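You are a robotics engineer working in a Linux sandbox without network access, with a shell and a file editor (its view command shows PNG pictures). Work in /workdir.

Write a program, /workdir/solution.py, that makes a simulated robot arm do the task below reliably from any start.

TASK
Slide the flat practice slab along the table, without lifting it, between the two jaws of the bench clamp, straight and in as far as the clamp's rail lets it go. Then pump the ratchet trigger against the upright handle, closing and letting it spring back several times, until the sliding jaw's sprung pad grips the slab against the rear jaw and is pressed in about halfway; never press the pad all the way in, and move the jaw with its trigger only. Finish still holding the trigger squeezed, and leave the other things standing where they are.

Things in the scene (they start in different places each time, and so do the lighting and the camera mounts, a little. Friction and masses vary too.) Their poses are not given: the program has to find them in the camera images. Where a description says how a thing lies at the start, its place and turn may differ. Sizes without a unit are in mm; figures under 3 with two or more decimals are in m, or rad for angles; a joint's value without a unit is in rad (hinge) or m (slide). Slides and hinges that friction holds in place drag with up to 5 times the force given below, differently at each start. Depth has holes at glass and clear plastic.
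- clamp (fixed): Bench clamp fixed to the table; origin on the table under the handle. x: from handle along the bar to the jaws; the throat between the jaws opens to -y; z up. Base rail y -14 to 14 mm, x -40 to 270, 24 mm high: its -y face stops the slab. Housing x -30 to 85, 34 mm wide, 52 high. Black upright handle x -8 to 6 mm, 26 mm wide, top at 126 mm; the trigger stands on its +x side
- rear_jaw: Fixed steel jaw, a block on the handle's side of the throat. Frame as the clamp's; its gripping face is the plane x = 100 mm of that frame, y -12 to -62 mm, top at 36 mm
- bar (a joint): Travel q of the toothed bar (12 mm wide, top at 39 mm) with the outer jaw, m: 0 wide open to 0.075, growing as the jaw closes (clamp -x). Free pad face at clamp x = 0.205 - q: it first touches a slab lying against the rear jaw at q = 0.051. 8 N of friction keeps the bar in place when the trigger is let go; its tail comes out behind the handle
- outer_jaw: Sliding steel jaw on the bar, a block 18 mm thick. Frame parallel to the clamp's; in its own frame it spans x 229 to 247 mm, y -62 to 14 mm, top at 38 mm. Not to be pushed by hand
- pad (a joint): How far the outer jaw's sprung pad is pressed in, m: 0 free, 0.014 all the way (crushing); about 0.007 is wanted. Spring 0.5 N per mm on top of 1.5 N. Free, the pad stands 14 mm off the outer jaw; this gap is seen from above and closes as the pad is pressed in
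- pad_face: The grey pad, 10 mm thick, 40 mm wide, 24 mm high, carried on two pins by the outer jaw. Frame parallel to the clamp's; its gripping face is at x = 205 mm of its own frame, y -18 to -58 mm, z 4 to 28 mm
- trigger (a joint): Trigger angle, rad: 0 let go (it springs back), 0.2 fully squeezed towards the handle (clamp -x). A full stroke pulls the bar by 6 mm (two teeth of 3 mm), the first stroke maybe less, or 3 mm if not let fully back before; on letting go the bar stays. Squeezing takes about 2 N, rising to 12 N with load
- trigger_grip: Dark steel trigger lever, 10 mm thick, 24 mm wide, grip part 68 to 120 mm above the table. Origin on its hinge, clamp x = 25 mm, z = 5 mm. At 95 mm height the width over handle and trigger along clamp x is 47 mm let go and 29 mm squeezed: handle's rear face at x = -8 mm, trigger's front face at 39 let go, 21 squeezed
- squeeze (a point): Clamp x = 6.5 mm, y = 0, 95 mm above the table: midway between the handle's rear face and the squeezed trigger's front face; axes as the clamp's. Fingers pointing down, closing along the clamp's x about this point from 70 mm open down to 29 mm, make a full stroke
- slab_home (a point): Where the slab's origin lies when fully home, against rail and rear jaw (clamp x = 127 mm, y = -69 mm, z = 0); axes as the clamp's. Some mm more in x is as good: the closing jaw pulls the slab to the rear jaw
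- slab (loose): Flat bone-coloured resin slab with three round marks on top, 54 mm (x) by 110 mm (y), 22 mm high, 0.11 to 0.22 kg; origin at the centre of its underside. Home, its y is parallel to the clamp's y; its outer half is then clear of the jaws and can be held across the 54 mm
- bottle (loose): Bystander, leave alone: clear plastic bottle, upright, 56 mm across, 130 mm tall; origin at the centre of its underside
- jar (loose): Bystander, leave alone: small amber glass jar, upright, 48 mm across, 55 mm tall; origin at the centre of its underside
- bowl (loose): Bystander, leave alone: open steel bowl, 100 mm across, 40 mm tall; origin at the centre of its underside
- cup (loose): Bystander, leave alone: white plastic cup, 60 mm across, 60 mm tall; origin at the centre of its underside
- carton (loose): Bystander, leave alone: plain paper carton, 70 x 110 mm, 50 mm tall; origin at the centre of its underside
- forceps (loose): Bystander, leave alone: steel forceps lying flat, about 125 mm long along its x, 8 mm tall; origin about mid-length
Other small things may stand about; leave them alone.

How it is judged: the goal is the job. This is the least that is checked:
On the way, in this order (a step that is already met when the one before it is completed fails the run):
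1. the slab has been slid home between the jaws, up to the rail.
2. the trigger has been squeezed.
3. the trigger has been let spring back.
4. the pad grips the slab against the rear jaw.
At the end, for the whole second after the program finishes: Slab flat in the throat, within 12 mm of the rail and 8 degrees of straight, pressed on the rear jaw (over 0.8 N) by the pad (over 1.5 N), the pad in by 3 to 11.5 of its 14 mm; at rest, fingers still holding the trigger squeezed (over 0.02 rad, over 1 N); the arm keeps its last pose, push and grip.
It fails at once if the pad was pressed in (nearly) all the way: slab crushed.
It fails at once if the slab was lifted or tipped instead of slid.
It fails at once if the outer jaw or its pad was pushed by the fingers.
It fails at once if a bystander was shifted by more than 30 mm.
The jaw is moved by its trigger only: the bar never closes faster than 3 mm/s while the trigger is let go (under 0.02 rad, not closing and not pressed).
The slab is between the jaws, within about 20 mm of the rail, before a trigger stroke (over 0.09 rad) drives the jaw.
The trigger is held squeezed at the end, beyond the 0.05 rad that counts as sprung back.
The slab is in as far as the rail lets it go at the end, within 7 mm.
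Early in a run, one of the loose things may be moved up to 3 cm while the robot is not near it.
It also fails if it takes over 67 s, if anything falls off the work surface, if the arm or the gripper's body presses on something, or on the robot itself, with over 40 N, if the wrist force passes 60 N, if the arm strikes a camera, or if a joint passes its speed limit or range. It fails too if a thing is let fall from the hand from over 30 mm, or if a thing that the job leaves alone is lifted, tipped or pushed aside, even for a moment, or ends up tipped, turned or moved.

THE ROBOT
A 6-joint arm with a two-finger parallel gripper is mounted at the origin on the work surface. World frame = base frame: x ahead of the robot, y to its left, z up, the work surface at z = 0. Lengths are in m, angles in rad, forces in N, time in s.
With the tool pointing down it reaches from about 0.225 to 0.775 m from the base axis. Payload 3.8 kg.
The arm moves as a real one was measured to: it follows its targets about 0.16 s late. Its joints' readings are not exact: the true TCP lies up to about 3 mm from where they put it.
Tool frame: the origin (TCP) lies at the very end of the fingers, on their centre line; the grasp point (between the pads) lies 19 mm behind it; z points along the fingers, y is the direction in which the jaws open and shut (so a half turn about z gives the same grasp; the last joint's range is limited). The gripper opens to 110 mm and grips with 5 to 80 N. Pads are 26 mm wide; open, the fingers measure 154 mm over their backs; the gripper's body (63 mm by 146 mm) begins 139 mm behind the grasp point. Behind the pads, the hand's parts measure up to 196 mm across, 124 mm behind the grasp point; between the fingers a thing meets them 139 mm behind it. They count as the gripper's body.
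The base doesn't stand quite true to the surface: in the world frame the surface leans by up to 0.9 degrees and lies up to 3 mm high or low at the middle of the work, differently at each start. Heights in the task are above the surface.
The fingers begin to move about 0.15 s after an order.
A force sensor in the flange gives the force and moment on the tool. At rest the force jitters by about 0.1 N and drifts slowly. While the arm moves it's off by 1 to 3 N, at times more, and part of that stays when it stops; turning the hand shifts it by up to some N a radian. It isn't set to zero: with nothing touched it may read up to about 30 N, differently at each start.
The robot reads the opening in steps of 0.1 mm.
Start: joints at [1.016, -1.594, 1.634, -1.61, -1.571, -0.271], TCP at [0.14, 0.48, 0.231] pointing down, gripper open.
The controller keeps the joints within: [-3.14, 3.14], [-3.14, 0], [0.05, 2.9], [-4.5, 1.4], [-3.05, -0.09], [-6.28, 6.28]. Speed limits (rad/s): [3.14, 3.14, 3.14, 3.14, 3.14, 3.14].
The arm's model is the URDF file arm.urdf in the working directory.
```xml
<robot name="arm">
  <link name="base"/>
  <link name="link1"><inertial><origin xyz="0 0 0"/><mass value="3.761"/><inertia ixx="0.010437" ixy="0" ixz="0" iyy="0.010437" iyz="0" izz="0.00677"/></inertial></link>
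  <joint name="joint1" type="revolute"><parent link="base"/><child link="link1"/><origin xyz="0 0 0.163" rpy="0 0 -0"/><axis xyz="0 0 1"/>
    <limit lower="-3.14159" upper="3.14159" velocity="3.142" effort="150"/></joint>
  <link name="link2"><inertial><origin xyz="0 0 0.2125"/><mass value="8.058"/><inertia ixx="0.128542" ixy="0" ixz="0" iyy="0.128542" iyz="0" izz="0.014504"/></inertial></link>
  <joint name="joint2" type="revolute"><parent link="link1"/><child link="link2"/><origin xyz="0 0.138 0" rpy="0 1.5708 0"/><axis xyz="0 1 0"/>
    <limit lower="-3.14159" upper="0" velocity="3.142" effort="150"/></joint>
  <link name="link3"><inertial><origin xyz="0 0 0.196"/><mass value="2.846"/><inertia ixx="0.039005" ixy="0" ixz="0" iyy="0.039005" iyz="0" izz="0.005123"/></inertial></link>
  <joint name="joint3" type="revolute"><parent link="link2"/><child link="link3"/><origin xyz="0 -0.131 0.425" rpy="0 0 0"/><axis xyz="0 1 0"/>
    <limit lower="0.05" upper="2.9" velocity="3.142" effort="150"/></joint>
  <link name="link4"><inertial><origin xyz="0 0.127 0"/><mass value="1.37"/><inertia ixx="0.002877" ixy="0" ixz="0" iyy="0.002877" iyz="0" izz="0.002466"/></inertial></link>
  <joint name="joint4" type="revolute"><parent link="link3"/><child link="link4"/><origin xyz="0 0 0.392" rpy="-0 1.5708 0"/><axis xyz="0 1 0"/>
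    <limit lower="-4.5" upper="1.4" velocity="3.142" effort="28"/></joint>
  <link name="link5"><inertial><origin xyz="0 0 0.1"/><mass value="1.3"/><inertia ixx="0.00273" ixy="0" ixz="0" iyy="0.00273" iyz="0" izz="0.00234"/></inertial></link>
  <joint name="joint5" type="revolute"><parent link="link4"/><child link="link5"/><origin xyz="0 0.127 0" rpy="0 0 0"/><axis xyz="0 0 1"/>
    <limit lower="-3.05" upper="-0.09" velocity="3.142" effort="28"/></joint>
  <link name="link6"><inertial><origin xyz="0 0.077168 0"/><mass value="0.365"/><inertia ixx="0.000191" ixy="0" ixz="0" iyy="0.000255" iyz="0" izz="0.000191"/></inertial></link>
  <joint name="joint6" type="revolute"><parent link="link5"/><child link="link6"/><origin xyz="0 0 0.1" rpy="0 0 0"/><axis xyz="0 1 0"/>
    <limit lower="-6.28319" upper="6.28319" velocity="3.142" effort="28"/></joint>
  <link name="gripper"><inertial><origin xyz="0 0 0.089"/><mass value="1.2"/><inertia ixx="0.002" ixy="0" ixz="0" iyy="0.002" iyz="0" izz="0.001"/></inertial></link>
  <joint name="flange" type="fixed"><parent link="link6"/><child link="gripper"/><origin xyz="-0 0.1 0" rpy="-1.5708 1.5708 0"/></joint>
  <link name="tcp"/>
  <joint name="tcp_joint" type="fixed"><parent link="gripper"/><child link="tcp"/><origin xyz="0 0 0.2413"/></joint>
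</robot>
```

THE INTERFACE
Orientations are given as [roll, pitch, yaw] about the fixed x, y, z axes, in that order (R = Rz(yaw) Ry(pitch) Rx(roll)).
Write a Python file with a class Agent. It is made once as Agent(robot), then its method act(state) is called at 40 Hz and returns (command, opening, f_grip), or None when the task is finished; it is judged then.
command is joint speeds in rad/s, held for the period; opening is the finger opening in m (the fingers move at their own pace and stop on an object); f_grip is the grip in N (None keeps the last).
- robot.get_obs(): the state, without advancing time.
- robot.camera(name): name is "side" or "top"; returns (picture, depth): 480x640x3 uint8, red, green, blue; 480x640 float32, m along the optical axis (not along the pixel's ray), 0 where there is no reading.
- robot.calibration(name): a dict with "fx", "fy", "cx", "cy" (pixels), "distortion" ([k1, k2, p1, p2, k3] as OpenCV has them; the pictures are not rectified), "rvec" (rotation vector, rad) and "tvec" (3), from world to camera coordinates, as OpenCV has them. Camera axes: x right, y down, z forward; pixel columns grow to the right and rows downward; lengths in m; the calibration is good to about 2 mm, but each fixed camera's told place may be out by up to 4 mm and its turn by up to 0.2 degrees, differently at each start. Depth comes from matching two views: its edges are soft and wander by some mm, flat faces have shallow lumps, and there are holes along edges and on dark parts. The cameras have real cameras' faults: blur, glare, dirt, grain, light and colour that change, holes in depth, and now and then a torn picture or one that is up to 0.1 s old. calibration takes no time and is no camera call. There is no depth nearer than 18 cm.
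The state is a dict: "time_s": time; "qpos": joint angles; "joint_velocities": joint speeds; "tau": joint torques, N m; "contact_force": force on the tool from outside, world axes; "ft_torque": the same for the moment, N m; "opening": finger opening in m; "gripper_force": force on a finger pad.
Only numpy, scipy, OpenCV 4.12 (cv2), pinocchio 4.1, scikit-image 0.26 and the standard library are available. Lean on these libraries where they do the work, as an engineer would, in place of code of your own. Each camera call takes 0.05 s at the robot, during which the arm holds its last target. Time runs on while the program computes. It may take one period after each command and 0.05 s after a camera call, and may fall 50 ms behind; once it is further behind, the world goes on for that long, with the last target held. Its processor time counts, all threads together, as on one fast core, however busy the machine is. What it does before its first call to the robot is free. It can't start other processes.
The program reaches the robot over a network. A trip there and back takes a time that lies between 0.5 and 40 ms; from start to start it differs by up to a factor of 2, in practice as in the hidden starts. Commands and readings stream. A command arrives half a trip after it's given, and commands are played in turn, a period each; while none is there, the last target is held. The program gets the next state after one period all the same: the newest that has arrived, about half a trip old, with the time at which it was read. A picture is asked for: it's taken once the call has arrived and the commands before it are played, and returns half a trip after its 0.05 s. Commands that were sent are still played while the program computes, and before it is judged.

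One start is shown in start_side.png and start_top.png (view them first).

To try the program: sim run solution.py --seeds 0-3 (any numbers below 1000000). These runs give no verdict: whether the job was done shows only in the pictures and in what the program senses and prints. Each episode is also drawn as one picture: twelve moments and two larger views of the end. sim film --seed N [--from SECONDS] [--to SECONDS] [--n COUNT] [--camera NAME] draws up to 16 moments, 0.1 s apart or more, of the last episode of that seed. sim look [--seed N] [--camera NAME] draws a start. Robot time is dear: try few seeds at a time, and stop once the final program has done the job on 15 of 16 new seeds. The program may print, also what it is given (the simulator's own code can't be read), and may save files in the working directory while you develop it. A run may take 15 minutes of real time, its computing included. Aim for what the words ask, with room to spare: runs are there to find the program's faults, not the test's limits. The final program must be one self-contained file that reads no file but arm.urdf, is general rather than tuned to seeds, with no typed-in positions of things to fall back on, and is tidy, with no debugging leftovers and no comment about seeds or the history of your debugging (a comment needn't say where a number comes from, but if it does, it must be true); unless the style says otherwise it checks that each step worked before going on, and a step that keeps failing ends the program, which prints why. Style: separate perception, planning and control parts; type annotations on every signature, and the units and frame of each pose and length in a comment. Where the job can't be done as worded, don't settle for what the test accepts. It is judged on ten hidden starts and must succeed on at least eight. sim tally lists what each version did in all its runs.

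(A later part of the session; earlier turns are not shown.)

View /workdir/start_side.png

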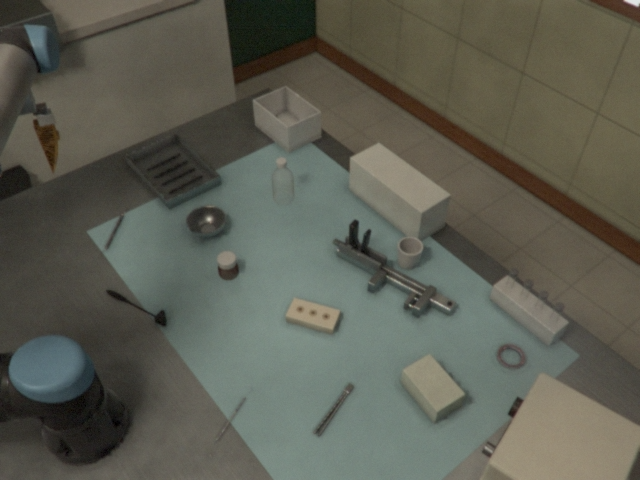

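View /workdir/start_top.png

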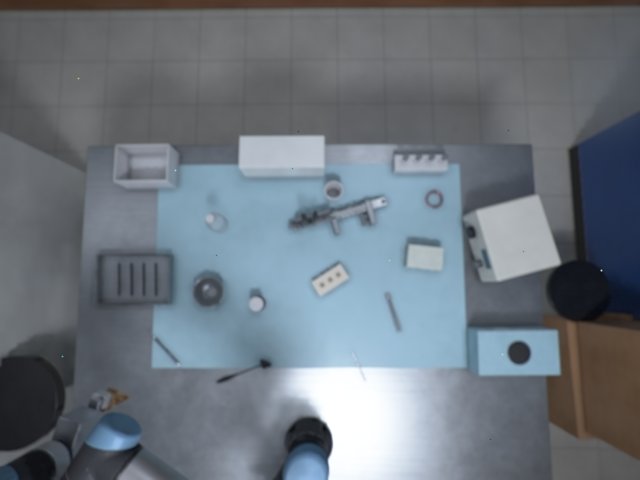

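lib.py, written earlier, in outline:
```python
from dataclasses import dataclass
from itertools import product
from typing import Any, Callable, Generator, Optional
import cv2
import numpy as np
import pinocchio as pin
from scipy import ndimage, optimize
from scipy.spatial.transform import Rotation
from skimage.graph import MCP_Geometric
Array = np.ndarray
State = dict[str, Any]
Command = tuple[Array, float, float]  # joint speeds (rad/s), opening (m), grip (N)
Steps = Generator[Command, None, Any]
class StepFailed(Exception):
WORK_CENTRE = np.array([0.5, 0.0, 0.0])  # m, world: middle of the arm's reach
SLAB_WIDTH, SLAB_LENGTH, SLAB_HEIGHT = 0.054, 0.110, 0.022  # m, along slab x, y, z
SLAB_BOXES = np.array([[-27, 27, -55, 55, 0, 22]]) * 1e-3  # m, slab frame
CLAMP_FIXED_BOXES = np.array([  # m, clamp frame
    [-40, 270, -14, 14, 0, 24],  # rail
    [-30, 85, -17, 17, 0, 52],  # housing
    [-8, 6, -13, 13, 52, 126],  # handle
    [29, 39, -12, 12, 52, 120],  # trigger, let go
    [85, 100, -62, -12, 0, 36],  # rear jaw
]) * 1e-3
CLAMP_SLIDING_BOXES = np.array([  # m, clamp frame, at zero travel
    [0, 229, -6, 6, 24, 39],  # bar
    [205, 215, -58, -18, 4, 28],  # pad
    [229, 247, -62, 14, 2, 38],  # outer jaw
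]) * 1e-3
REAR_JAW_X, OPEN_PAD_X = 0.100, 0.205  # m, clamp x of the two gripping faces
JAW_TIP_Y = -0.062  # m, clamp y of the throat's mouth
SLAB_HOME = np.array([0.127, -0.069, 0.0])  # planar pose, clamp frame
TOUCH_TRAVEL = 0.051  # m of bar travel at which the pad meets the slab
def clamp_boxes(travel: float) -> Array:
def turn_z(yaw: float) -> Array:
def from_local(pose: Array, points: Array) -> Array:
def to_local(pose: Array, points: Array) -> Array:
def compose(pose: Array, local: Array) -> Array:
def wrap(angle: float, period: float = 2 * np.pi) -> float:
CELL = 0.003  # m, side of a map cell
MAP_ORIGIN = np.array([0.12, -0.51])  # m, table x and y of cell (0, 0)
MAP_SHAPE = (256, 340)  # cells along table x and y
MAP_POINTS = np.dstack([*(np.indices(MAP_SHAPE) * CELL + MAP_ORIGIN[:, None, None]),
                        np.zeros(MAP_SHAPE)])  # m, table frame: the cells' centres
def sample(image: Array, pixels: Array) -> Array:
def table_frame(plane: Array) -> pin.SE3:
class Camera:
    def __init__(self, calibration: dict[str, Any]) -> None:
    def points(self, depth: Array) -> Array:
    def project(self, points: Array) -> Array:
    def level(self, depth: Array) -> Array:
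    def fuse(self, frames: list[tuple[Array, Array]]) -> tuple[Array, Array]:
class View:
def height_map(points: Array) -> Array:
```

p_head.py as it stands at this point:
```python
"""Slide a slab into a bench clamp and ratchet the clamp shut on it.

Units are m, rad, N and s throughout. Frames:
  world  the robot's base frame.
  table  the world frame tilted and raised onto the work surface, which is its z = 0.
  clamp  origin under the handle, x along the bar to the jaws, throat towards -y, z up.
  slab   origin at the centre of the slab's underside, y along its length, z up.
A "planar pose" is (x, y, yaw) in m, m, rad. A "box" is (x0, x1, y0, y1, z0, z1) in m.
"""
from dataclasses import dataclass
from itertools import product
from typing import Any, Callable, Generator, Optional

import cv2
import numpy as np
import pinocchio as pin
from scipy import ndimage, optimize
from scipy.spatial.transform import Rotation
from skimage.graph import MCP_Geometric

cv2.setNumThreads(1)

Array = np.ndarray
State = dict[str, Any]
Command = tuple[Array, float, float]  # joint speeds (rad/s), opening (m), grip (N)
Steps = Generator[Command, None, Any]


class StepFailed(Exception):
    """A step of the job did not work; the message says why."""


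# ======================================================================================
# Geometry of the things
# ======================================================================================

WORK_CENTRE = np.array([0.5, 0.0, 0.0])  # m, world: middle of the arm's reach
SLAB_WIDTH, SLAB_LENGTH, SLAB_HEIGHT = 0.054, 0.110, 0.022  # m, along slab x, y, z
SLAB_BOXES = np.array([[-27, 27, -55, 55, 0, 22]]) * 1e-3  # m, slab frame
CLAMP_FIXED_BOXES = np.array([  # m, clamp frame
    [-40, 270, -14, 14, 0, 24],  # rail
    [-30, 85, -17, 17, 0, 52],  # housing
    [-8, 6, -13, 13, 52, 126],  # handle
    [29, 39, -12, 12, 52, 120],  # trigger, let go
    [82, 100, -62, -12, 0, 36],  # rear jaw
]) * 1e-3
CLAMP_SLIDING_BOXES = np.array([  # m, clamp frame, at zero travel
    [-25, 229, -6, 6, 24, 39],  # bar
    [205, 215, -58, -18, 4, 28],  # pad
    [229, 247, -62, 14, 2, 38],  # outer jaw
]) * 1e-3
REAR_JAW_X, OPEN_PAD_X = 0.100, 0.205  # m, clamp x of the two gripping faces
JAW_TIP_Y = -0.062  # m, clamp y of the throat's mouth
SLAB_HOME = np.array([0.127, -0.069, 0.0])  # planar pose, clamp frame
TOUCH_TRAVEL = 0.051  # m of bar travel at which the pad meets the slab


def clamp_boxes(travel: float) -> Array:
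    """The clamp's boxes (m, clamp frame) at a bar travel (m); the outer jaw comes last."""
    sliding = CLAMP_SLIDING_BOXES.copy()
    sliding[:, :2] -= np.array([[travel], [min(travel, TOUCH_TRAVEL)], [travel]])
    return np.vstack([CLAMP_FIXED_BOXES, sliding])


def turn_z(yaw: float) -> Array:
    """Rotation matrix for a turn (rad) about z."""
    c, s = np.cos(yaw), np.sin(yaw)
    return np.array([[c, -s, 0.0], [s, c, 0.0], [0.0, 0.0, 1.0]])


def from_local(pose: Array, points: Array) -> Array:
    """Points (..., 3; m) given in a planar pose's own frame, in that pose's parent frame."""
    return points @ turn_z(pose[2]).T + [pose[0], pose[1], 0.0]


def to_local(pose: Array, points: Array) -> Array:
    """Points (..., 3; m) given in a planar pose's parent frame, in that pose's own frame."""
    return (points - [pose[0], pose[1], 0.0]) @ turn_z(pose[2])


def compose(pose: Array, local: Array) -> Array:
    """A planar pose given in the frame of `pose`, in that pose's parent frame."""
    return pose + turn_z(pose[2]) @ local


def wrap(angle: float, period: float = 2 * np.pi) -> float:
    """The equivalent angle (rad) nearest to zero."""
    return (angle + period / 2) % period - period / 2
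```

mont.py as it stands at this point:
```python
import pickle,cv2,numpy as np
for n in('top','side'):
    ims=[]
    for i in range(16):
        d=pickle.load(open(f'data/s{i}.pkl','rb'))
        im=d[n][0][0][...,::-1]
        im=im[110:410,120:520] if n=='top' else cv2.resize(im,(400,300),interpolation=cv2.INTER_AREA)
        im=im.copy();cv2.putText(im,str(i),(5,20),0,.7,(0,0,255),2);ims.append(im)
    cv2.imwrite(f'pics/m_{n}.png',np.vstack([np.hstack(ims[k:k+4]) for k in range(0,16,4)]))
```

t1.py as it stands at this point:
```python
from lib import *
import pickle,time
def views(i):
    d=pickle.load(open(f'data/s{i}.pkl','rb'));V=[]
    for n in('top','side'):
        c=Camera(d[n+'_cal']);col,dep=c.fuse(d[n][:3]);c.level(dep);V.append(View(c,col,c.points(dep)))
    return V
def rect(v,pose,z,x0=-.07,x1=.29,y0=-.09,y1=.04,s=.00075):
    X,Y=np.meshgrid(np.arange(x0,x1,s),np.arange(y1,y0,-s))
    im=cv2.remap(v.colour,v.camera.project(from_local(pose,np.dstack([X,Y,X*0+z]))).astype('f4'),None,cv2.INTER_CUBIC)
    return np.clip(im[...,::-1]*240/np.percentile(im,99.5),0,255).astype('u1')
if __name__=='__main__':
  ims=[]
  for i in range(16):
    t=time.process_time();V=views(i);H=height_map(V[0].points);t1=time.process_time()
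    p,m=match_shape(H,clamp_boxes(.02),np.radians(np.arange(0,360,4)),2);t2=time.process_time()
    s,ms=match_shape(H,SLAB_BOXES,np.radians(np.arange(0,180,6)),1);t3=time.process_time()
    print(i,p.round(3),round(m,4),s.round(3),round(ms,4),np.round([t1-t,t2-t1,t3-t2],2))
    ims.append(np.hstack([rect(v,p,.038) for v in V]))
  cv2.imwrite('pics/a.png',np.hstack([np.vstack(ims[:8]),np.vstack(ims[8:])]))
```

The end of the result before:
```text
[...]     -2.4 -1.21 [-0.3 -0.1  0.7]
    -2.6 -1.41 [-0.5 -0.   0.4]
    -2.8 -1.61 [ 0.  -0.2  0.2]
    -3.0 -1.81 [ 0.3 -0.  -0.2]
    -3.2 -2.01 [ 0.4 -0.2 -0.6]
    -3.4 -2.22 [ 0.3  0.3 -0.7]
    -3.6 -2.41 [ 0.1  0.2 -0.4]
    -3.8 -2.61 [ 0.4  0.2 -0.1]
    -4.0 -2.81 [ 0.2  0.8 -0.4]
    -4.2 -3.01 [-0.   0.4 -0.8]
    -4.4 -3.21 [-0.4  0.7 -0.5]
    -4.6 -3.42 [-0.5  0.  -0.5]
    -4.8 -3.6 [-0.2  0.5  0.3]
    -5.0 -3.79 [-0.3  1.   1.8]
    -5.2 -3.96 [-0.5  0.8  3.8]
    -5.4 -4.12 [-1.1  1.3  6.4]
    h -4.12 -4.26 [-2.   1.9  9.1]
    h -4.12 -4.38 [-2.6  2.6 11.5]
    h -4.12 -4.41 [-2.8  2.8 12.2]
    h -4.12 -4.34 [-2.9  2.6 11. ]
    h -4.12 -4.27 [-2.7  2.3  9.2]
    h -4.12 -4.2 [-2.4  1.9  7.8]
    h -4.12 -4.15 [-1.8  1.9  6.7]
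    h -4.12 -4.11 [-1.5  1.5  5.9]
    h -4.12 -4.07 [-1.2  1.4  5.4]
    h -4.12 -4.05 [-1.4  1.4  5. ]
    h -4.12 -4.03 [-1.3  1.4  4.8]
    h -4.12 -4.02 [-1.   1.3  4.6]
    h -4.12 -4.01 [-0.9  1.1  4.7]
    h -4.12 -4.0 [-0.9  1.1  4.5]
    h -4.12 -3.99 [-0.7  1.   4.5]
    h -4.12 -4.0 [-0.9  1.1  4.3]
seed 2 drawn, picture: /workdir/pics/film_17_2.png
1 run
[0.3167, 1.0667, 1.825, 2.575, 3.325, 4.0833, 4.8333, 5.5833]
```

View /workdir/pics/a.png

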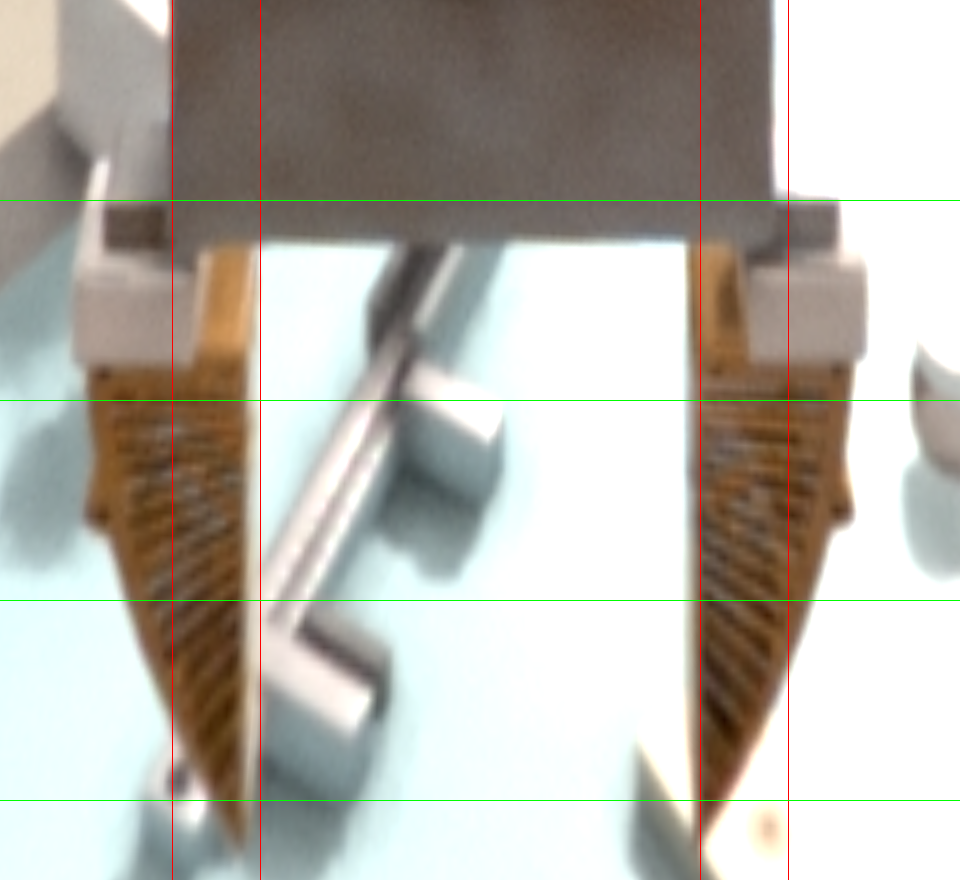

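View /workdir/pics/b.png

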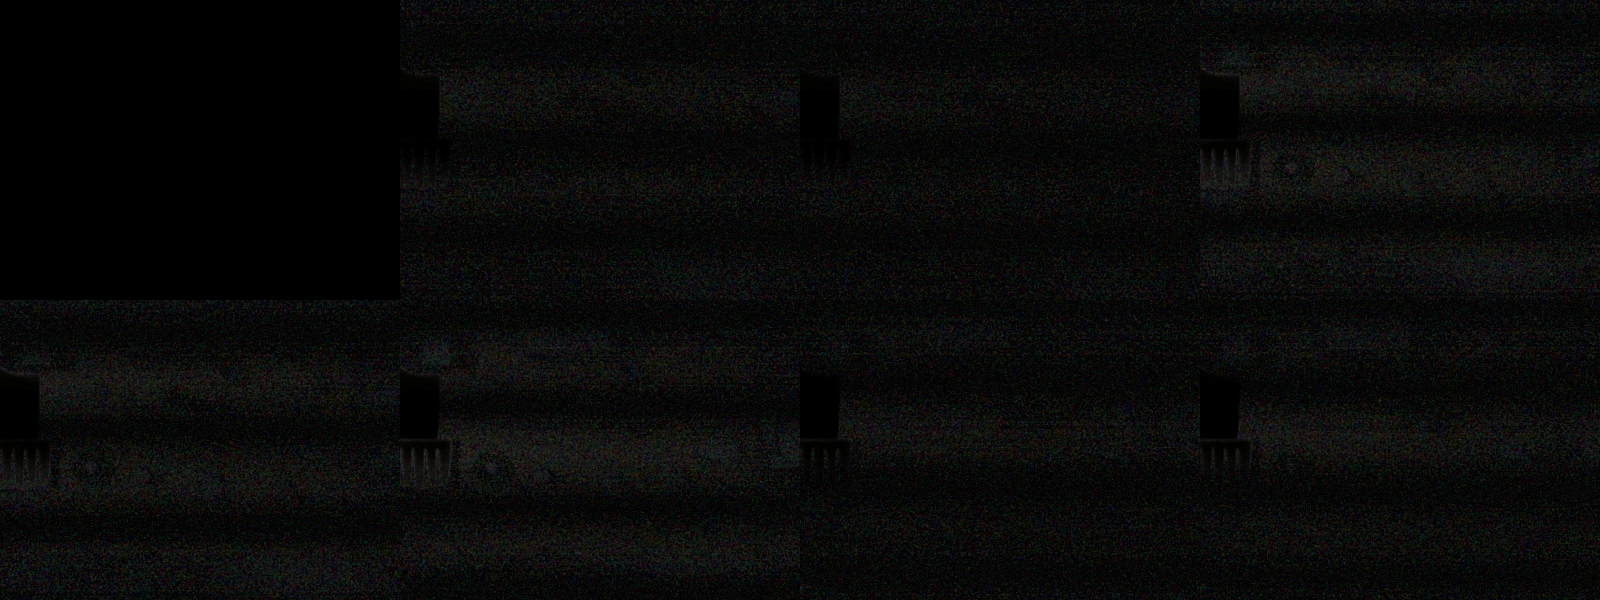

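```bash
cd /workdir; python3 - <<'E'
s=open('p_head.py').read()
s=s.replace("from typing import Any, Callable, Generator, Optional","from typing import Any, Generator, Optional")
s=s.replace('''REAR_JAW_X, OPEN_PAD_X = 0.100, 0.205  # m, clamp x of the two gripping faces
JAW_TIP_Y = -0.062  # m, clamp y of the throat's mouth
''','''OUTER_JAW_X, OUTER_JAW_THICKNESS = 0.238, 0.018  # m, clamp x of its middle at zero travel; m
OPEN_PAD_X = 0.205  # m, clamp x of the pad's face at zero travel
JAW_TIP_Y = -0.062  # m, clamp y of the throat's mouth
BOLT = np.array([0.260, 0.0, 0.025])  # m, clamp frame: dark bolt head on the rail's far end
''')
s=s.replace('''CLAMP_FIXED_BOXES = ''','''SLAB_MARKS = np.array([[0, -28, 22], [0, 0, 22], [0, 28, 22]]) * 1e-3  # m, slab frame
CLAMP_FIXED_BOXES = ''',1)
s=s.replace("; the outer jaw comes last.",".")
s=s.replace('''def wrap(''','''def relative(pose: Array, other: Array) -> Array:
    """The planar pose `other` in the frame of `pose`; both are given in the same parent frame."""
    return (other - pose) @ turn_z(pose[2])


def wrap(''')
open('p_head.py','w').write(s)
E
cat > p_perc2.py <<'E'
def fit_clamp_to_depth(view: View, guess: Array) -> Array:
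    """Refine the clamp's planar pose (table frame) and bar travel (m), as one vector of four."""
    points = view.points[(view.points[..., 2] > 0.012) & (view.points[..., 2] < 0.135)]
    points = points[box_distance(to_local(guess, points), CLAMP_FIXED_BOXES[:1]) < 0.11]

    def distances(estimate: Array) -> Array:
        return box_distance(to_local(estimate, points), clamp_boxes(estimate[3]))

    for reach in (0.016, 0.008):  # m
        points = points[distances(guess) < reach]
        if len(points) < 200:
            raise StepFailed("too little of the clamp is in view")
        guess = optimize.least_squares(distances, guess, loss="soft_l1", f_scale=0.004,
                                       x_scale=[1, 1, 10, 1], max_nfev=15).x
    return guess


def level_patch(view: View, pose: Array, xs: Array, ys: Array, z: float) -> Array:
    """Brightness (rows y, columns x) on a level grid (m) in the frame of a planar pose (table frame)."""
    grid = np.dstack(np.meshgrid(xs, ys, [z]))
    return sample(view.colour, view.camera.project(from_local(pose, grid))).mean(axis=2)


def find_dark_spot(view: View, pose: Array, spot: Array, reach: float) -> Optional[Array]:
    """Table-frame place (m) of a dark dot within `reach` (m) of `spot` (m, in the frame of `pose`)."""
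    step, radius = 0.0005, 16  # m per sample; samples from the dot to the ring it is compared with
    count = round(reach / step)
    offsets = np.arange(-count - radius, count + radius + 1) * step
    grey = np.log(level_patch(view, pose, spot[0] + offsets, spot[1] + offsets, spot[2]) + 5.0)
    grey = cv2.GaussianBlur(grey, (0, 0), 4)
    ring = [np.roll(grey, (round(radius * np.sin(a)), round(radius * np.cos(a))), axis=(0, 1))
            for a in np.arange(8) * np.pi / 4]
    inner = np.s_[radius:-radius, radius:-radius]
    darkness = np.where(np.min(ring, axis=0) > grey + 0.015, np.mean(ring, axis=0) - grey, 0.0)[inner]
    if darkness.max() < 0.05:
        return None
    blobs, _ = ndimage.label(darkness > 0.8 * darkness.max())
    row, column = ndimage.center_of_mass(blobs == blobs.flat[darkness.argmax()])
    return from_local(pose, spot + np.array([column - count, row - count, 0]) * step)


def measure_travel(view: View, clamp: Array, guess: float, reach: float) -> Optional[float]:
    """Bar travel (m) within `reach` (m) of a guess; `clamp` is a planar pose in the table frame.

    The top of the outer jaw shows as a bright band, whose place is measured from the bolt.
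    """
    step = 0.0002  # m
    bolt = find_dark_spot(view, clamp, BOLT, 0.005)
    shift = 0.0 if bolt is None else to_local(clamp, bolt)[0] - BOLT[0]
    width, count = round(OUTER_JAW_THICKNESS / step), round(reach / step)
    offsets = np.arange(-count - width, count + width + 1) * step
    profile = level_patch(view, clamp, OUTER_JAW_X + shift - guess + offsets,
                          np.arange(-0.054, -0.022, 0.001), CLAMP_SLIDING_BOXES[-1, 5]).mean(axis=0)
    slope = ndimage.gaussian_filter1d(profile ** 2.2, 5, order=1)  # in linear light
    band = (np.roll(slope, width // 2) - np.roll(slope, -width // 2))[width:-width]
    best = int(band.argmax())
    return guess - (best - count) * step if 0 < best < 2 * count else None


def solid_heights(view: View, hidden: Array) -> Array:
    """Height map (m) of the things in a view, without its soft edges and `hidden` pixels."""
    z = cv2.medianBlur(np.nan_to_num(view.points[..., 2]), 3)
    solid = (z > 0.011) & (z > 0.5 * cv2.dilate(z, np.ones((7, 7)))) & ~hidden
    return cv2.morphologyEx(height_map(view.points[solid]), cv2.MORPH_OPEN, np.ones((3, 3)))


def flat_things(view: View, hidden: Array) -> Array:
    """Map cells with things too flat for the depth: streaks whose hue differs from the table's."""
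    pixels = view.camera.project(MAP_POINTS + [0.0, 0.0, 0.003])
    raised = cv2.medianBlur(np.nan_to_num(view.points[..., 2]), 5) > 0.012
    covered = sample(cv2.dilate((raised | hidden).astype(np.uint8), np.ones((9, 9))), pixels) > 0
    colour = np.log(cv2.GaussianBlur(sample(view.colour, pixels), (0, 0), 0.8) + 5.0)
    hue = np.clip(128 + 250 * (colour[..., 0] - colour[..., 1]), 0, 255).astype(np.uint8)
    streaks = (cv2.subtract(hue, cv2.medianBlur(hue, 17)) > 10) & ~covered
    _, labels, stats, _ = cv2.connectedComponentsWithStats(streaks.astype(np.uint8))
    return streaks & (stats[:, cv2.CC_STAT_AREA] >= 20)[labels]


def robot_pixels(view: View, hand: Array) -> Array:
    """Pixels that show the robot or lie next to it; `hand` is its TCP (m, table frame)."""
    offset = view.points - hand
    fingers = (np.hypot(offset[..., 0], offset[..., 1]) < 0.1) & (offset[..., 2] > -0.02)
    robot = fingers | (view.points[..., 2] > 0.15)
    return cv2.dilate(robot.astype(np.uint8), np.ones((15, 15))) > 0


class Scene:
    """What is known of the table and the things on it. All poses are in the table frame."""

    def __init__(self, robot: Any) -> None:
        self.robot = robot
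        self.cameras = {name: Camera(robot.calibration(name)) for name in ("top", "side")}
        views, planes = [], []
        for name, camera in self.cameras.items():
            colour, depth = self.capture(name)
            planes.append(camera.level(depth))
            views.append(View(camera, colour, camera.points(depth)))
        limits = np.array([0.016, 0.016, 0.003])  # slopes and height (m) the surface can have
        self.table = table_frame(np.clip(np.mean(planes, axis=0), -limits, limits))  # in the world
        self.clamp, self.travel = self.locate_clamp(*views)  # planar pose; m
        self.slab: Optional[Array] = None  # planar pose
        self.heights = np.zeros(MAP_SHAPE, np.float32)  # m, of everything but the slab
        self.flat = np.zeros(MAP_SHAPE, bool)  # cells where something thin seems to lie

    def capture(self, name: str) -> tuple[Array, Array]:
        """A camera's rectified colour and depth (m)."""
        return self.cameras[name].fuse([self.robot.camera(name) for _ in range(3)])

    def look(self, name: str) -> View:
        """A fresh view from a camera."""
        colour, depth = self.capture(name)
        return View(self.cameras[name], colour, self.cameras[name].points(depth))

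    def locate_clamp(self, top: View, side: View) -> tuple[Array, float]:
        """The clamp's planar pose and bar travel (m). Also shifts the cameras to agree on its bolt."""
        rough, misfit = match_shape(height_map(top.points), clamp_boxes(TOUCH_TRAVEL / 2),
                                    np.radians(np.arange(-180, 180, 4)), 2)
        if misfit > 0.02:
            raise StepFailed("no clamp was seen")
        fits = [fit_clamp_to_depth(top, np.append(rough, TOUCH_TRAVEL / 2))]
        fits.append(fit_clamp_to_depth(side, fits[0]))
        bolts = []
        for view, fit in zip((top, side), fits):
            bolt = find_dark_spot(view, fit, BOLT, 0.014)
            bolts.append(from_local(fit, BOLT) if bolt is None else bolt)
        agreed = np.mean(bolts, axis=0)
        for view, bolt in zip((top, side), bolts):
            view.camera.origin = view.camera.origin + agreed - bolt
        yaw, guess = np.average(fits, axis=0, weights=[2, 1])[2:]
        clamp = compose(np.append(agreed[:2], yaw), np.append(-BOLT[:2], 0.0))
        travel = measure_travel(side, clamp, guess, 0.012)
        if travel is None:
            raise StepFailed("the outer jaw was not seen")
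        return clamp, travel

    def locate_slab(self, view: View) -> Optional[Array]:
        """The slab's planar pose from its shape and marks, sought near where it last was."""
        heights = height_map(view.points)
        if self.slab is not None:
            heights[np.linalg.norm(MAP_POINTS[..., :2] - self.slab[:2], axis=2) > 0.13] = 0.0
        rough, misfit = match_shape(heights, SLAB_BOXES, np.radians(np.arange(0, 180, 5)), 1)
        marked = self.read_marks(view, rough)
        return rough if marked is None and misfit < 0.009 else marked

    @staticmethod
    def read_marks(view: View, guess: Array) -> Optional[Array]:
        """The slab's planar pose from its three marks, if they show near a guessed planar pose."""
        marks = [find_dark_spot(view, guess, mark, 0.012) for mark in SLAB_MARKS]
        if any(mark is None for mark in marks):
            return None
        along = marks[2] - marks[0]
        pose = np.append(np.mean(marks, axis=0)[:2], np.arctan2(-along[0], along[1]))
        return pose if np.abs(to_local(pose, np.array(marks)) - SLAB_MARKS).max() < 0.003 else None

    def survey(self, hand: Array) -> None:
        """Find the slab and add what else is in view to the maps; `hand` is the TCP (m)."""
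        views = [self.look("top"), self.look("side")]
        overhead = self.slab is not None and np.linalg.norm(hand[:2] - self.slab[:2]) < 0.25
        for view in reversed(views) if overhead else views:
            slab = self.locate_slab(view)
            if slab is not None:
                break
        else:
            raise StepFailed("the slab was not seen")
        self.slab = slab

        hidden = [robot_pixels(view, hand) for view in views]
        ground = [view.camera.project(MAP_POINTS) for view in views]
        blind = sample(cv2.dilate(hidden[0].astype(np.uint8), np.ones((13, 13))), ground[0]) > 0
        heights = np.maximum(solid_heights(views[0], hidden[0]), blind * solid_heights(views[1], hidden[1]))
        holes = [sample((np.isnan(view.points[..., 2]) & ~mask).astype(np.uint8), pixels)
                 for view, mask, pixels in zip(views, hidden, ground)]
        glass = cv2.medianBlur(holes[0] & holes[1], 3)
        heights = np.maximum(heights, glass * np.maximum(cv2.dilate(heights, np.ones((15, 15))), 0.012))

        in_clamp, boxes = to_local(self.clamp, MAP_POINTS), clamp_boxes(self.travel)
        clamp = np.zeros(MAP_SHAPE, np.float32)
        x, y = in_clamp[..., 0], in_clamp[..., 1]
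        for x0, x1, y0, y1, _, top in boxes[np.argsort(boxes[:, 5])]:
            clamp[(x > x0) & (x < x1) & (y > y0) & (y < y1)] = top
        others = ((cv2.dilate(clamp, np.ones((7, 7))) == 0)
                  & (box_distance(to_local(slab, MAP_POINTS), SLAB_BOXES) > 0.010))
        self.heights = np.where(others, np.maximum(self.heights, heights), clamp)
        self.flat = others & np.any([self.flat, *map(flat_things, views, hidden)], axis=0)


E
cat > p_plan.py <<'E'
# ======================================================================================
# Planning
# ======================================================================================

APPROACH_OPENING, RELEASE_OPENING = 0.074, 0.061  # m, round the slab
GATE_Y = JAW_TIP_Y - SLAB_LENGTH / 2 - 0.016  # m, clamp y of the slab lined up before the throat
TOOTH, FULL_STROKE = 0.003, 0.006  # m of bar travel
GOAL_TRAVEL = TOUCH_TRAVEL + 0.007  # m: the pad is half in


@dataclass
class SlidePlan:
    """How to take the slab home."""
    grasp: float  # m, slab y at which the fingers hold it
    path: Array  # the slab's planar poses (table frame), from where it lies to before the throat
    seat_x: float  # m, clamp x at which it is left: home, unless the fingers have no room there


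def outline(half_width: float, y0: float, y1: float) -> Array:
    """Points (n, 2; m, slab frame) round a rectangle that is symmetric about the slab's y axis."""
    corners = np.array([[-half_width, y0], [half_width, y0], [half_width, y1], [-half_width, y1]])
    return np.vstack([np.linspace(a, b, int(np.linalg.norm(b - a) / 0.01) + 1, endpoint=False)
                      for a, b in zip(corners, np.roll(corners, -1, axis=0))])


class SlidePlanner:
    """Finds a grasp and a way over the table that keep the slab and the hand clear of all else."""

    STEP = np.array([0.01, 0.01, np.radians(10)])  # m, m, rad: the search grid
    # For things taller than a height, the thickness and half width of a finger beside them (m).
    FINGER_LAYERS = ((0.0, 0.022, 0.013), (0.045, 0.029, 0.014), (0.07, 0.044, 0.032))

    def __init__(self, scene: Scene) -> None:
        self.scene = scene
        self.solid = [self.distance_map(scene.heights > layer[0]) for layer in self.FINGER_LAYERS]
        self.everything = [self.distance_map((scene.heights > 0) | scene.flat), *self.solid[1:]]

    @staticmethod
    def distance_map(occupied: Array) -> Array:
        """Signed distance (m) from each map cell to the occupied ones."""
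        outside, inside = (cv2.distanceTransform(mask.astype(np.uint8), cv2.DIST_L2, cv2.DIST_MASK_PRECISE)
                           for mask in (~occupied, occupied))
        return (outside - inside - 0.5) * CELL

    def clearance(self, maps: list[Array], poses: Array, grasp: float, opening: float = SLAB_WIDTH) -> Array:
        """Room (m) round the fingers at slab poses (n, 3; table frame), and round the slab if held."""
        shapes = [outline(opening / 2 + thickness, grasp - half, grasp + half)
                  for _, thickness, half in self.FINGER_LAYERS]
        if opening <= SLAB_WIDTH:
            shapes[0] = np.vstack([shapes[0], outline(SLAB_WIDTH / 2, -SLAB_LENGTH / 2, SLAB_LENGTH / 2)])
        room = np.full(len(poses), np.inf)
        terms = np.column_stack([(poses[:, :2] - MAP_ORIGIN), np.cos(poses[:, 2]), np.sin(poses[:, 2])])
        row, column, cos, sin = (terms / CELL).astype(np.float32).T[..., None]
        for distances, shape in zip(maps, shapes):
            x, y = shape.astype(np.float32).T
            found = cv2.remap(distances, column + sin * x + cos * y, row + cos * x - sin * y, cv2.INTER_LINEAR)
            room = np.minimum(room, found.min(axis=1))
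        return room

    def toll(self, poses: Array, grasp: float) -> Array:
        """Cost per grid step at slab poses (n, 3; table frame): steep near things or out of reach."""
        radius = np.hypot(poses[:, 0] - grasp * np.sin(poses[:, 2]), poses[:, 1] + grasp * np.cos(poses[:, 2]))
        room = np.minimum(self.clearance(self.everything, poses, grasp), 0.275 - np.abs(radius - WORK_CENTRE[0]))
        return 1.0 + np.exp((0.022 - np.maximum(room, -0.01)) / 0.005)

    def segment(self, start: Array, end: Array) -> Array:
        """Closely spaced planar poses from one to another."""
        return np.linspace(start, end, int(3 * np.linalg.norm((end - start) / self.STEP)) + 2)

    def route(self, start: Array, goal: Array, grasp: float) -> Array:
        """The corners of a cheap way between two slab poses (table frame)."""
        margin = np.array([0.13, 0.13, 0.9])  # m, m, rad searched beyond the two poses
        low = goal - np.ceil((goal - np.minimum(start, goal) + margin) / self.STEP) * self.STEP
        shape = np.ceil((np.maximum(start, goal) + margin - low) / self.STEP).astype(int)
        grid = low + np.moveaxis(np.indices(shape), 0, -1) * self.STEP
        search = MCP_Geometric(np.reshape([self.toll(sheet.reshape(-1, 3), grasp) for sheet in grid], shape))
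        first, last = (tuple(np.rint((pose - low) / self.STEP).astype(int)) for pose in (start, goal))
        search.find_costs([first], [last])
        nodes = [start, *(grid[cell] for cell in search.traceback(last)[1:-1]), goal]

        stop_cost = 8.0  # grid steps that a halt at a corner is worth
        best = [(0.0, [start])]
        for end in nodes[1:]:
            options = []
            for cost, corners in best:
                length = np.linalg.norm((end - corners[-1]) / self.STEP)
                leg = length * self.toll(self.segment(corners[-1], end), grasp).mean()
                options.append((cost + leg + stop_cost, [*corners, end]))
            best.append(options[int(np.argmin([cost for cost, _ in options]))])
        return np.array(best[-1][1])

    def in_throat(self, x: float, y: float) -> Array:
        """Planar pose (table frame) of the slab lying straight at clamp x, y (m)."""
        return compose(self.scene.clamp, np.array([x, y, 0.0]))

    def entry(self, grasp: float) -> tuple[float, float, float]:
        """Clamp x (m) of the roomiest lane into the throat, its room (m), and clamp x of the seat."""
        lanes = np.arange(SLAB_HOME[0], OPEN_PAD_X - self.scene.travel - SLAB_WIDTH / 2, 0.0005)
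        if len(lanes) == 0:
            raise StepFailed("the jaws are not open wide enough for the slab")
        seats = np.array([self.in_throat(x, SLAB_HOME[1]) for x in lanes])
        fingers = [self.clearance(self.solid, self.segment(self.in_throat(x, GATE_Y), seat), grasp,
                                  SLAB_WIDTH + 0.001).min() for x, seat in zip(lanes, seats)]
        room = np.minimum(fingers, np.minimum(lanes - lanes[0], lanes[-1] - lanes))
        lane = lanes[room.argmax()]
        roomy = self.clearance(self.solid, seats, grasp, RELEASE_OPENING) > 0.006
        return lane, room.max(), lanes[roomy].min(initial=lane)

    def plan(self) -> SlidePlan:
        """The best way found to take the slab from where it lies into the throat."""
        slab, clamp = self.scene.slab, self.scene.clamp
        choices, merits = [], []
        for grasp in (-0.022, -0.030, -0.038):  # m, slab y
            lane, lane_room, seat_x = self.entry(grasp)
            for flip in (0.0, np.pi):
                turn = wrap(slab[2] + flip - clamp[2])
                start = np.append(slab[:2], clamp[2] + turn)
                room = self.clearance(self.everything, start[None], grasp, APPROACH_OPENING)[0]
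                choices.append((start, grasp, lane, seat_x))
                merits.append(min(room, 0.012) + min(lane_room, 0.01) - 0.5 * (seat_x - SLAB_HOME[0])
                              - 0.0015 * abs(turn) - 0.1 * abs(grasp + 0.03))
        for index in np.argsort(merits)[::-1][:3]:
            start, grasp, lane, seat_x = choices[index]
            path = self.route(start, self.in_throat(lane, GATE_Y), grasp)
            swept = np.vstack([self.segment(a, b) for a, b in zip(path, path[1:])])
            if self.clearance(self.solid, swept, grasp).min() > 0.0:
                return SlidePlan(grasp, path, seat_x)
        raise StepFailed("there is no clear way to slide the slab into the throat")


E
cat p_head.py p_perc.py p_perc2.py p_plan.py > lib.py
cat > t4.py <<'E'
from lib import *
import pickle,time,sys
class R:
    def __init__(s,i):s.d=pickle.load(open(f'data/s{i}.pkl','rb'));s.k=0
    def calibration(s,n):return s.d[n+'_cal']
    def camera(s,n):s.k+=1;return s.d[n][s.k%len(s.d[n])]
def drawplan(S,P):
    im=cv2.applyColorMap(np.clip(S.heights/.1*255,0,255).astype('u1'),cv2.COLORMAP_TURBO);im[S.heights==0]=255;im[S.flat]=(255,0,255)
    im=cv2.resize(im,None,fx=2,fy=2,interpolation=cv2.INTER_NEAREST)
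    for k,p in enumerate([*P.path,compose(S.clamp,np.array([P.seat_x,-.069,0]))]):
        for o in(outline(.027,-.055,.055),outline(.049+.01*(k==0),P.grasp-.013,P.grasp+.013)):
            c=(from_local(p,np.c_[o,o[:,0]*0])[:,:2]-MAP_ORIGIN)/CELL*2+.5
            cv2.polylines(im,[np.rint(c[:,::-1]).astype('i4')],True,(0,0,255) if k==0 else (0,120,0))
    return im[::-1,::-1][60:470,90:570]
if __name__=='__main__':
  ims=[]
  for i in range(int(sys.argv[1]),int(sys.argv[1])+16):
    r=R(i);t=time.process_time();S=Scene(r);t1=time.process_time();S.survey(np.array([.14,.48,.23]));t2=time.process_time();pl=SlidePlanner(S);P=pl.plan();t3=time.process_time()
    V=[S.look(n) for n in('top','side')];m=[S.read_marks(v,S.slab) for v in V]
    sp=[find_dark_spot(V[1],S.slab,k,.012) for k in SLAB_MARKS]
    f=[fit_clamp_to_depth(v,np.append(S.clamp,S.travel))-np.append(S.clamp,S.travel) for v in V]
    sw=np.vstack([pl.segment(a,b) for a,b in zip(P.path,P.path[1:])])
    print(i,'q',round(S.travel*1e3,1),round(measure_travel(V[0],S.clamp,S.travel,.008)*1e3,1),'fit',*(np.array(f)*1e3).round(),'marks',None if m[0] is None or m[1] is None else((m[0]-m[1])*1e3).round(1),round(np.linalg.norm(sp[0]-sp[2])*500,1),P.grasp,round(P.seat_x,4),len(P.path),'room',(pl.clearance(pl.everything,sw,P.grasp).min()*1e3).round(),(pl.clearance(pl.everything,P.path[:1],P.grasp,.074)*1e3).round(),np.round([t1-t,t2-t1,t3-t2],2))
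    ims.append(drawplan(S,P))
  cv2.imwrite('pics/a.png',np.vstack([np.hstack(ims[k:k+4]) for k in range(0,16,4)]))
E
python3 t4.py 0
```

View /workdir/pics/a.png

```text
0 q 25.9 28.1 fit [ 1.  2. -8. -1.] [-1.  3. 11.  1.] marks [ 0.9  0.4 -3.3] 30.1 -0.03 0.127 2 room 21.0 [22.] [0.47 0.28 0.1 ]
1 q 26.5 29.7 fit [-1.  1.  1.  0.] [-1.  4.  7. -2.] marks [-0.7  1.  -2.5] 30.0 -0.03 0.127 2 room 21.0 [22.] [0.55 0.27 0.13]
2 q 21.8 24.8 fit [ 3.  1. -8. -2.] [-0.  4.  7.  1.] marks [ -0.4   0.5 -10.8] 30.2 -0.03 0.127 2 room 22.0 [139.] [0.47 0.27 0.1 ]
3 q 29.7 32.3 fit [-1.  1.  2.  1.] [1. 1. 1. 3.] marks [-0.8  0.3 -2.5] 30.0 -0.03 0.127 2 room 20.0 [98.] [0.46 0.27 0.08]
4 q 31.4 34.2 fit [2. 2. 0. 2.] [ 4.  2. -7.  1.] marks [ 0.5 -0.5 -2.6] 30.0 -0.038 0.127 6 room 19.0 [13.] [0.42 0.28 0.32]
5 q 17.0 19.4 fit [-0.  1. -2. -0.] [-0.  4.  5. -1.] marks [-0.5 -0.9  3.9] 29.9 -0.03 0.127 4 room 21.0 [52.] [0.38 0.27 0.23]
6 q 28.0 29.4 fit [ 0.  0. -2.  2.] [ 2.  2. -6. -0.] marks [ 0.  -0.3  7.2] 30.0 -0.03 0.127 4 room 10.0 [2.] [0.46 0.27 0.12]
7 q 30.4 32.4 fit [ 1.  2. -3.  1.] [-2.  5. 29. -2.] marks [ 1.   1.3 -4. ] 30.0 -0.03 0.127 3 room 12.0 [73.] [0.46 0.27 0.2 ]
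8 q 17.2 20.4 fit [ 0.  2. -1.  1.] [  4.  -0. -10.   3.] marks [-0.3  0.6 -4.7] 29.9 -0.03 0.141 3 room 25.0 [20.] [0.47 0.26 0.13]
9 q 17.7 20.9 fit [ 3.  1. -6. -0.] [-0.  3. 10. -0.] marks [ 1.3 -0.1 -9.3] 29.9 -0.03 0.127 4 room -7.0 [24.] [0.56 0.28 0.15]
10 q 24.3 26.7 fit [-0.  1. -1.  1.] [ 2.  3. -3. -3.] marks [0.5 0.7 0.9] 30.0 -0.03 0.127 2 room 20.0 [126.] [0.46 0.27 0.09]
11 q 32.2 35.2 fit [ 1.  0. -7.  1.] [-2.  1. 13.  1.] marks None 29.9 -0.03 0.127 2 room 18.0 [93.] [0.47 0.26 0.05]
12 q 31.7 32.9 fit [ 1.  1. -9. -1.] [-0.  2. 17.  4.] marks [-0.8 -0.1 -1. ] 30.0 -0.03 0.127 4 room 21.0 [16.] [0.45 0.26 0.24]
13 q 33.3 35.1 fit [ 1.  2. -8. -2.] [-1.  3. 10. -0.] marks [ -0.8  -0.1 -18.8] 30.2 -0.03 0.127 3 room 19.0 [88.] [0.45 0.26 0.09]
14 q 24.8 25.8 fit [ 1.  0. -6. -1.] [ 0.  3.  3. -1.] marks [-1.2 -0.7 -4. ] 30.1 -0.03 0.127 2 room 20.0 [60.] [0.5  0.27 0.11]
15 q 24.6 26.2 fit [  3.   2. -10.  -2.] [1. 1. 2. 1.] marks [1.  0.5 4. ] 30.1 -0.03 0.127 3 room 22.0 [80.] [0.43 0.27 0.15]
```

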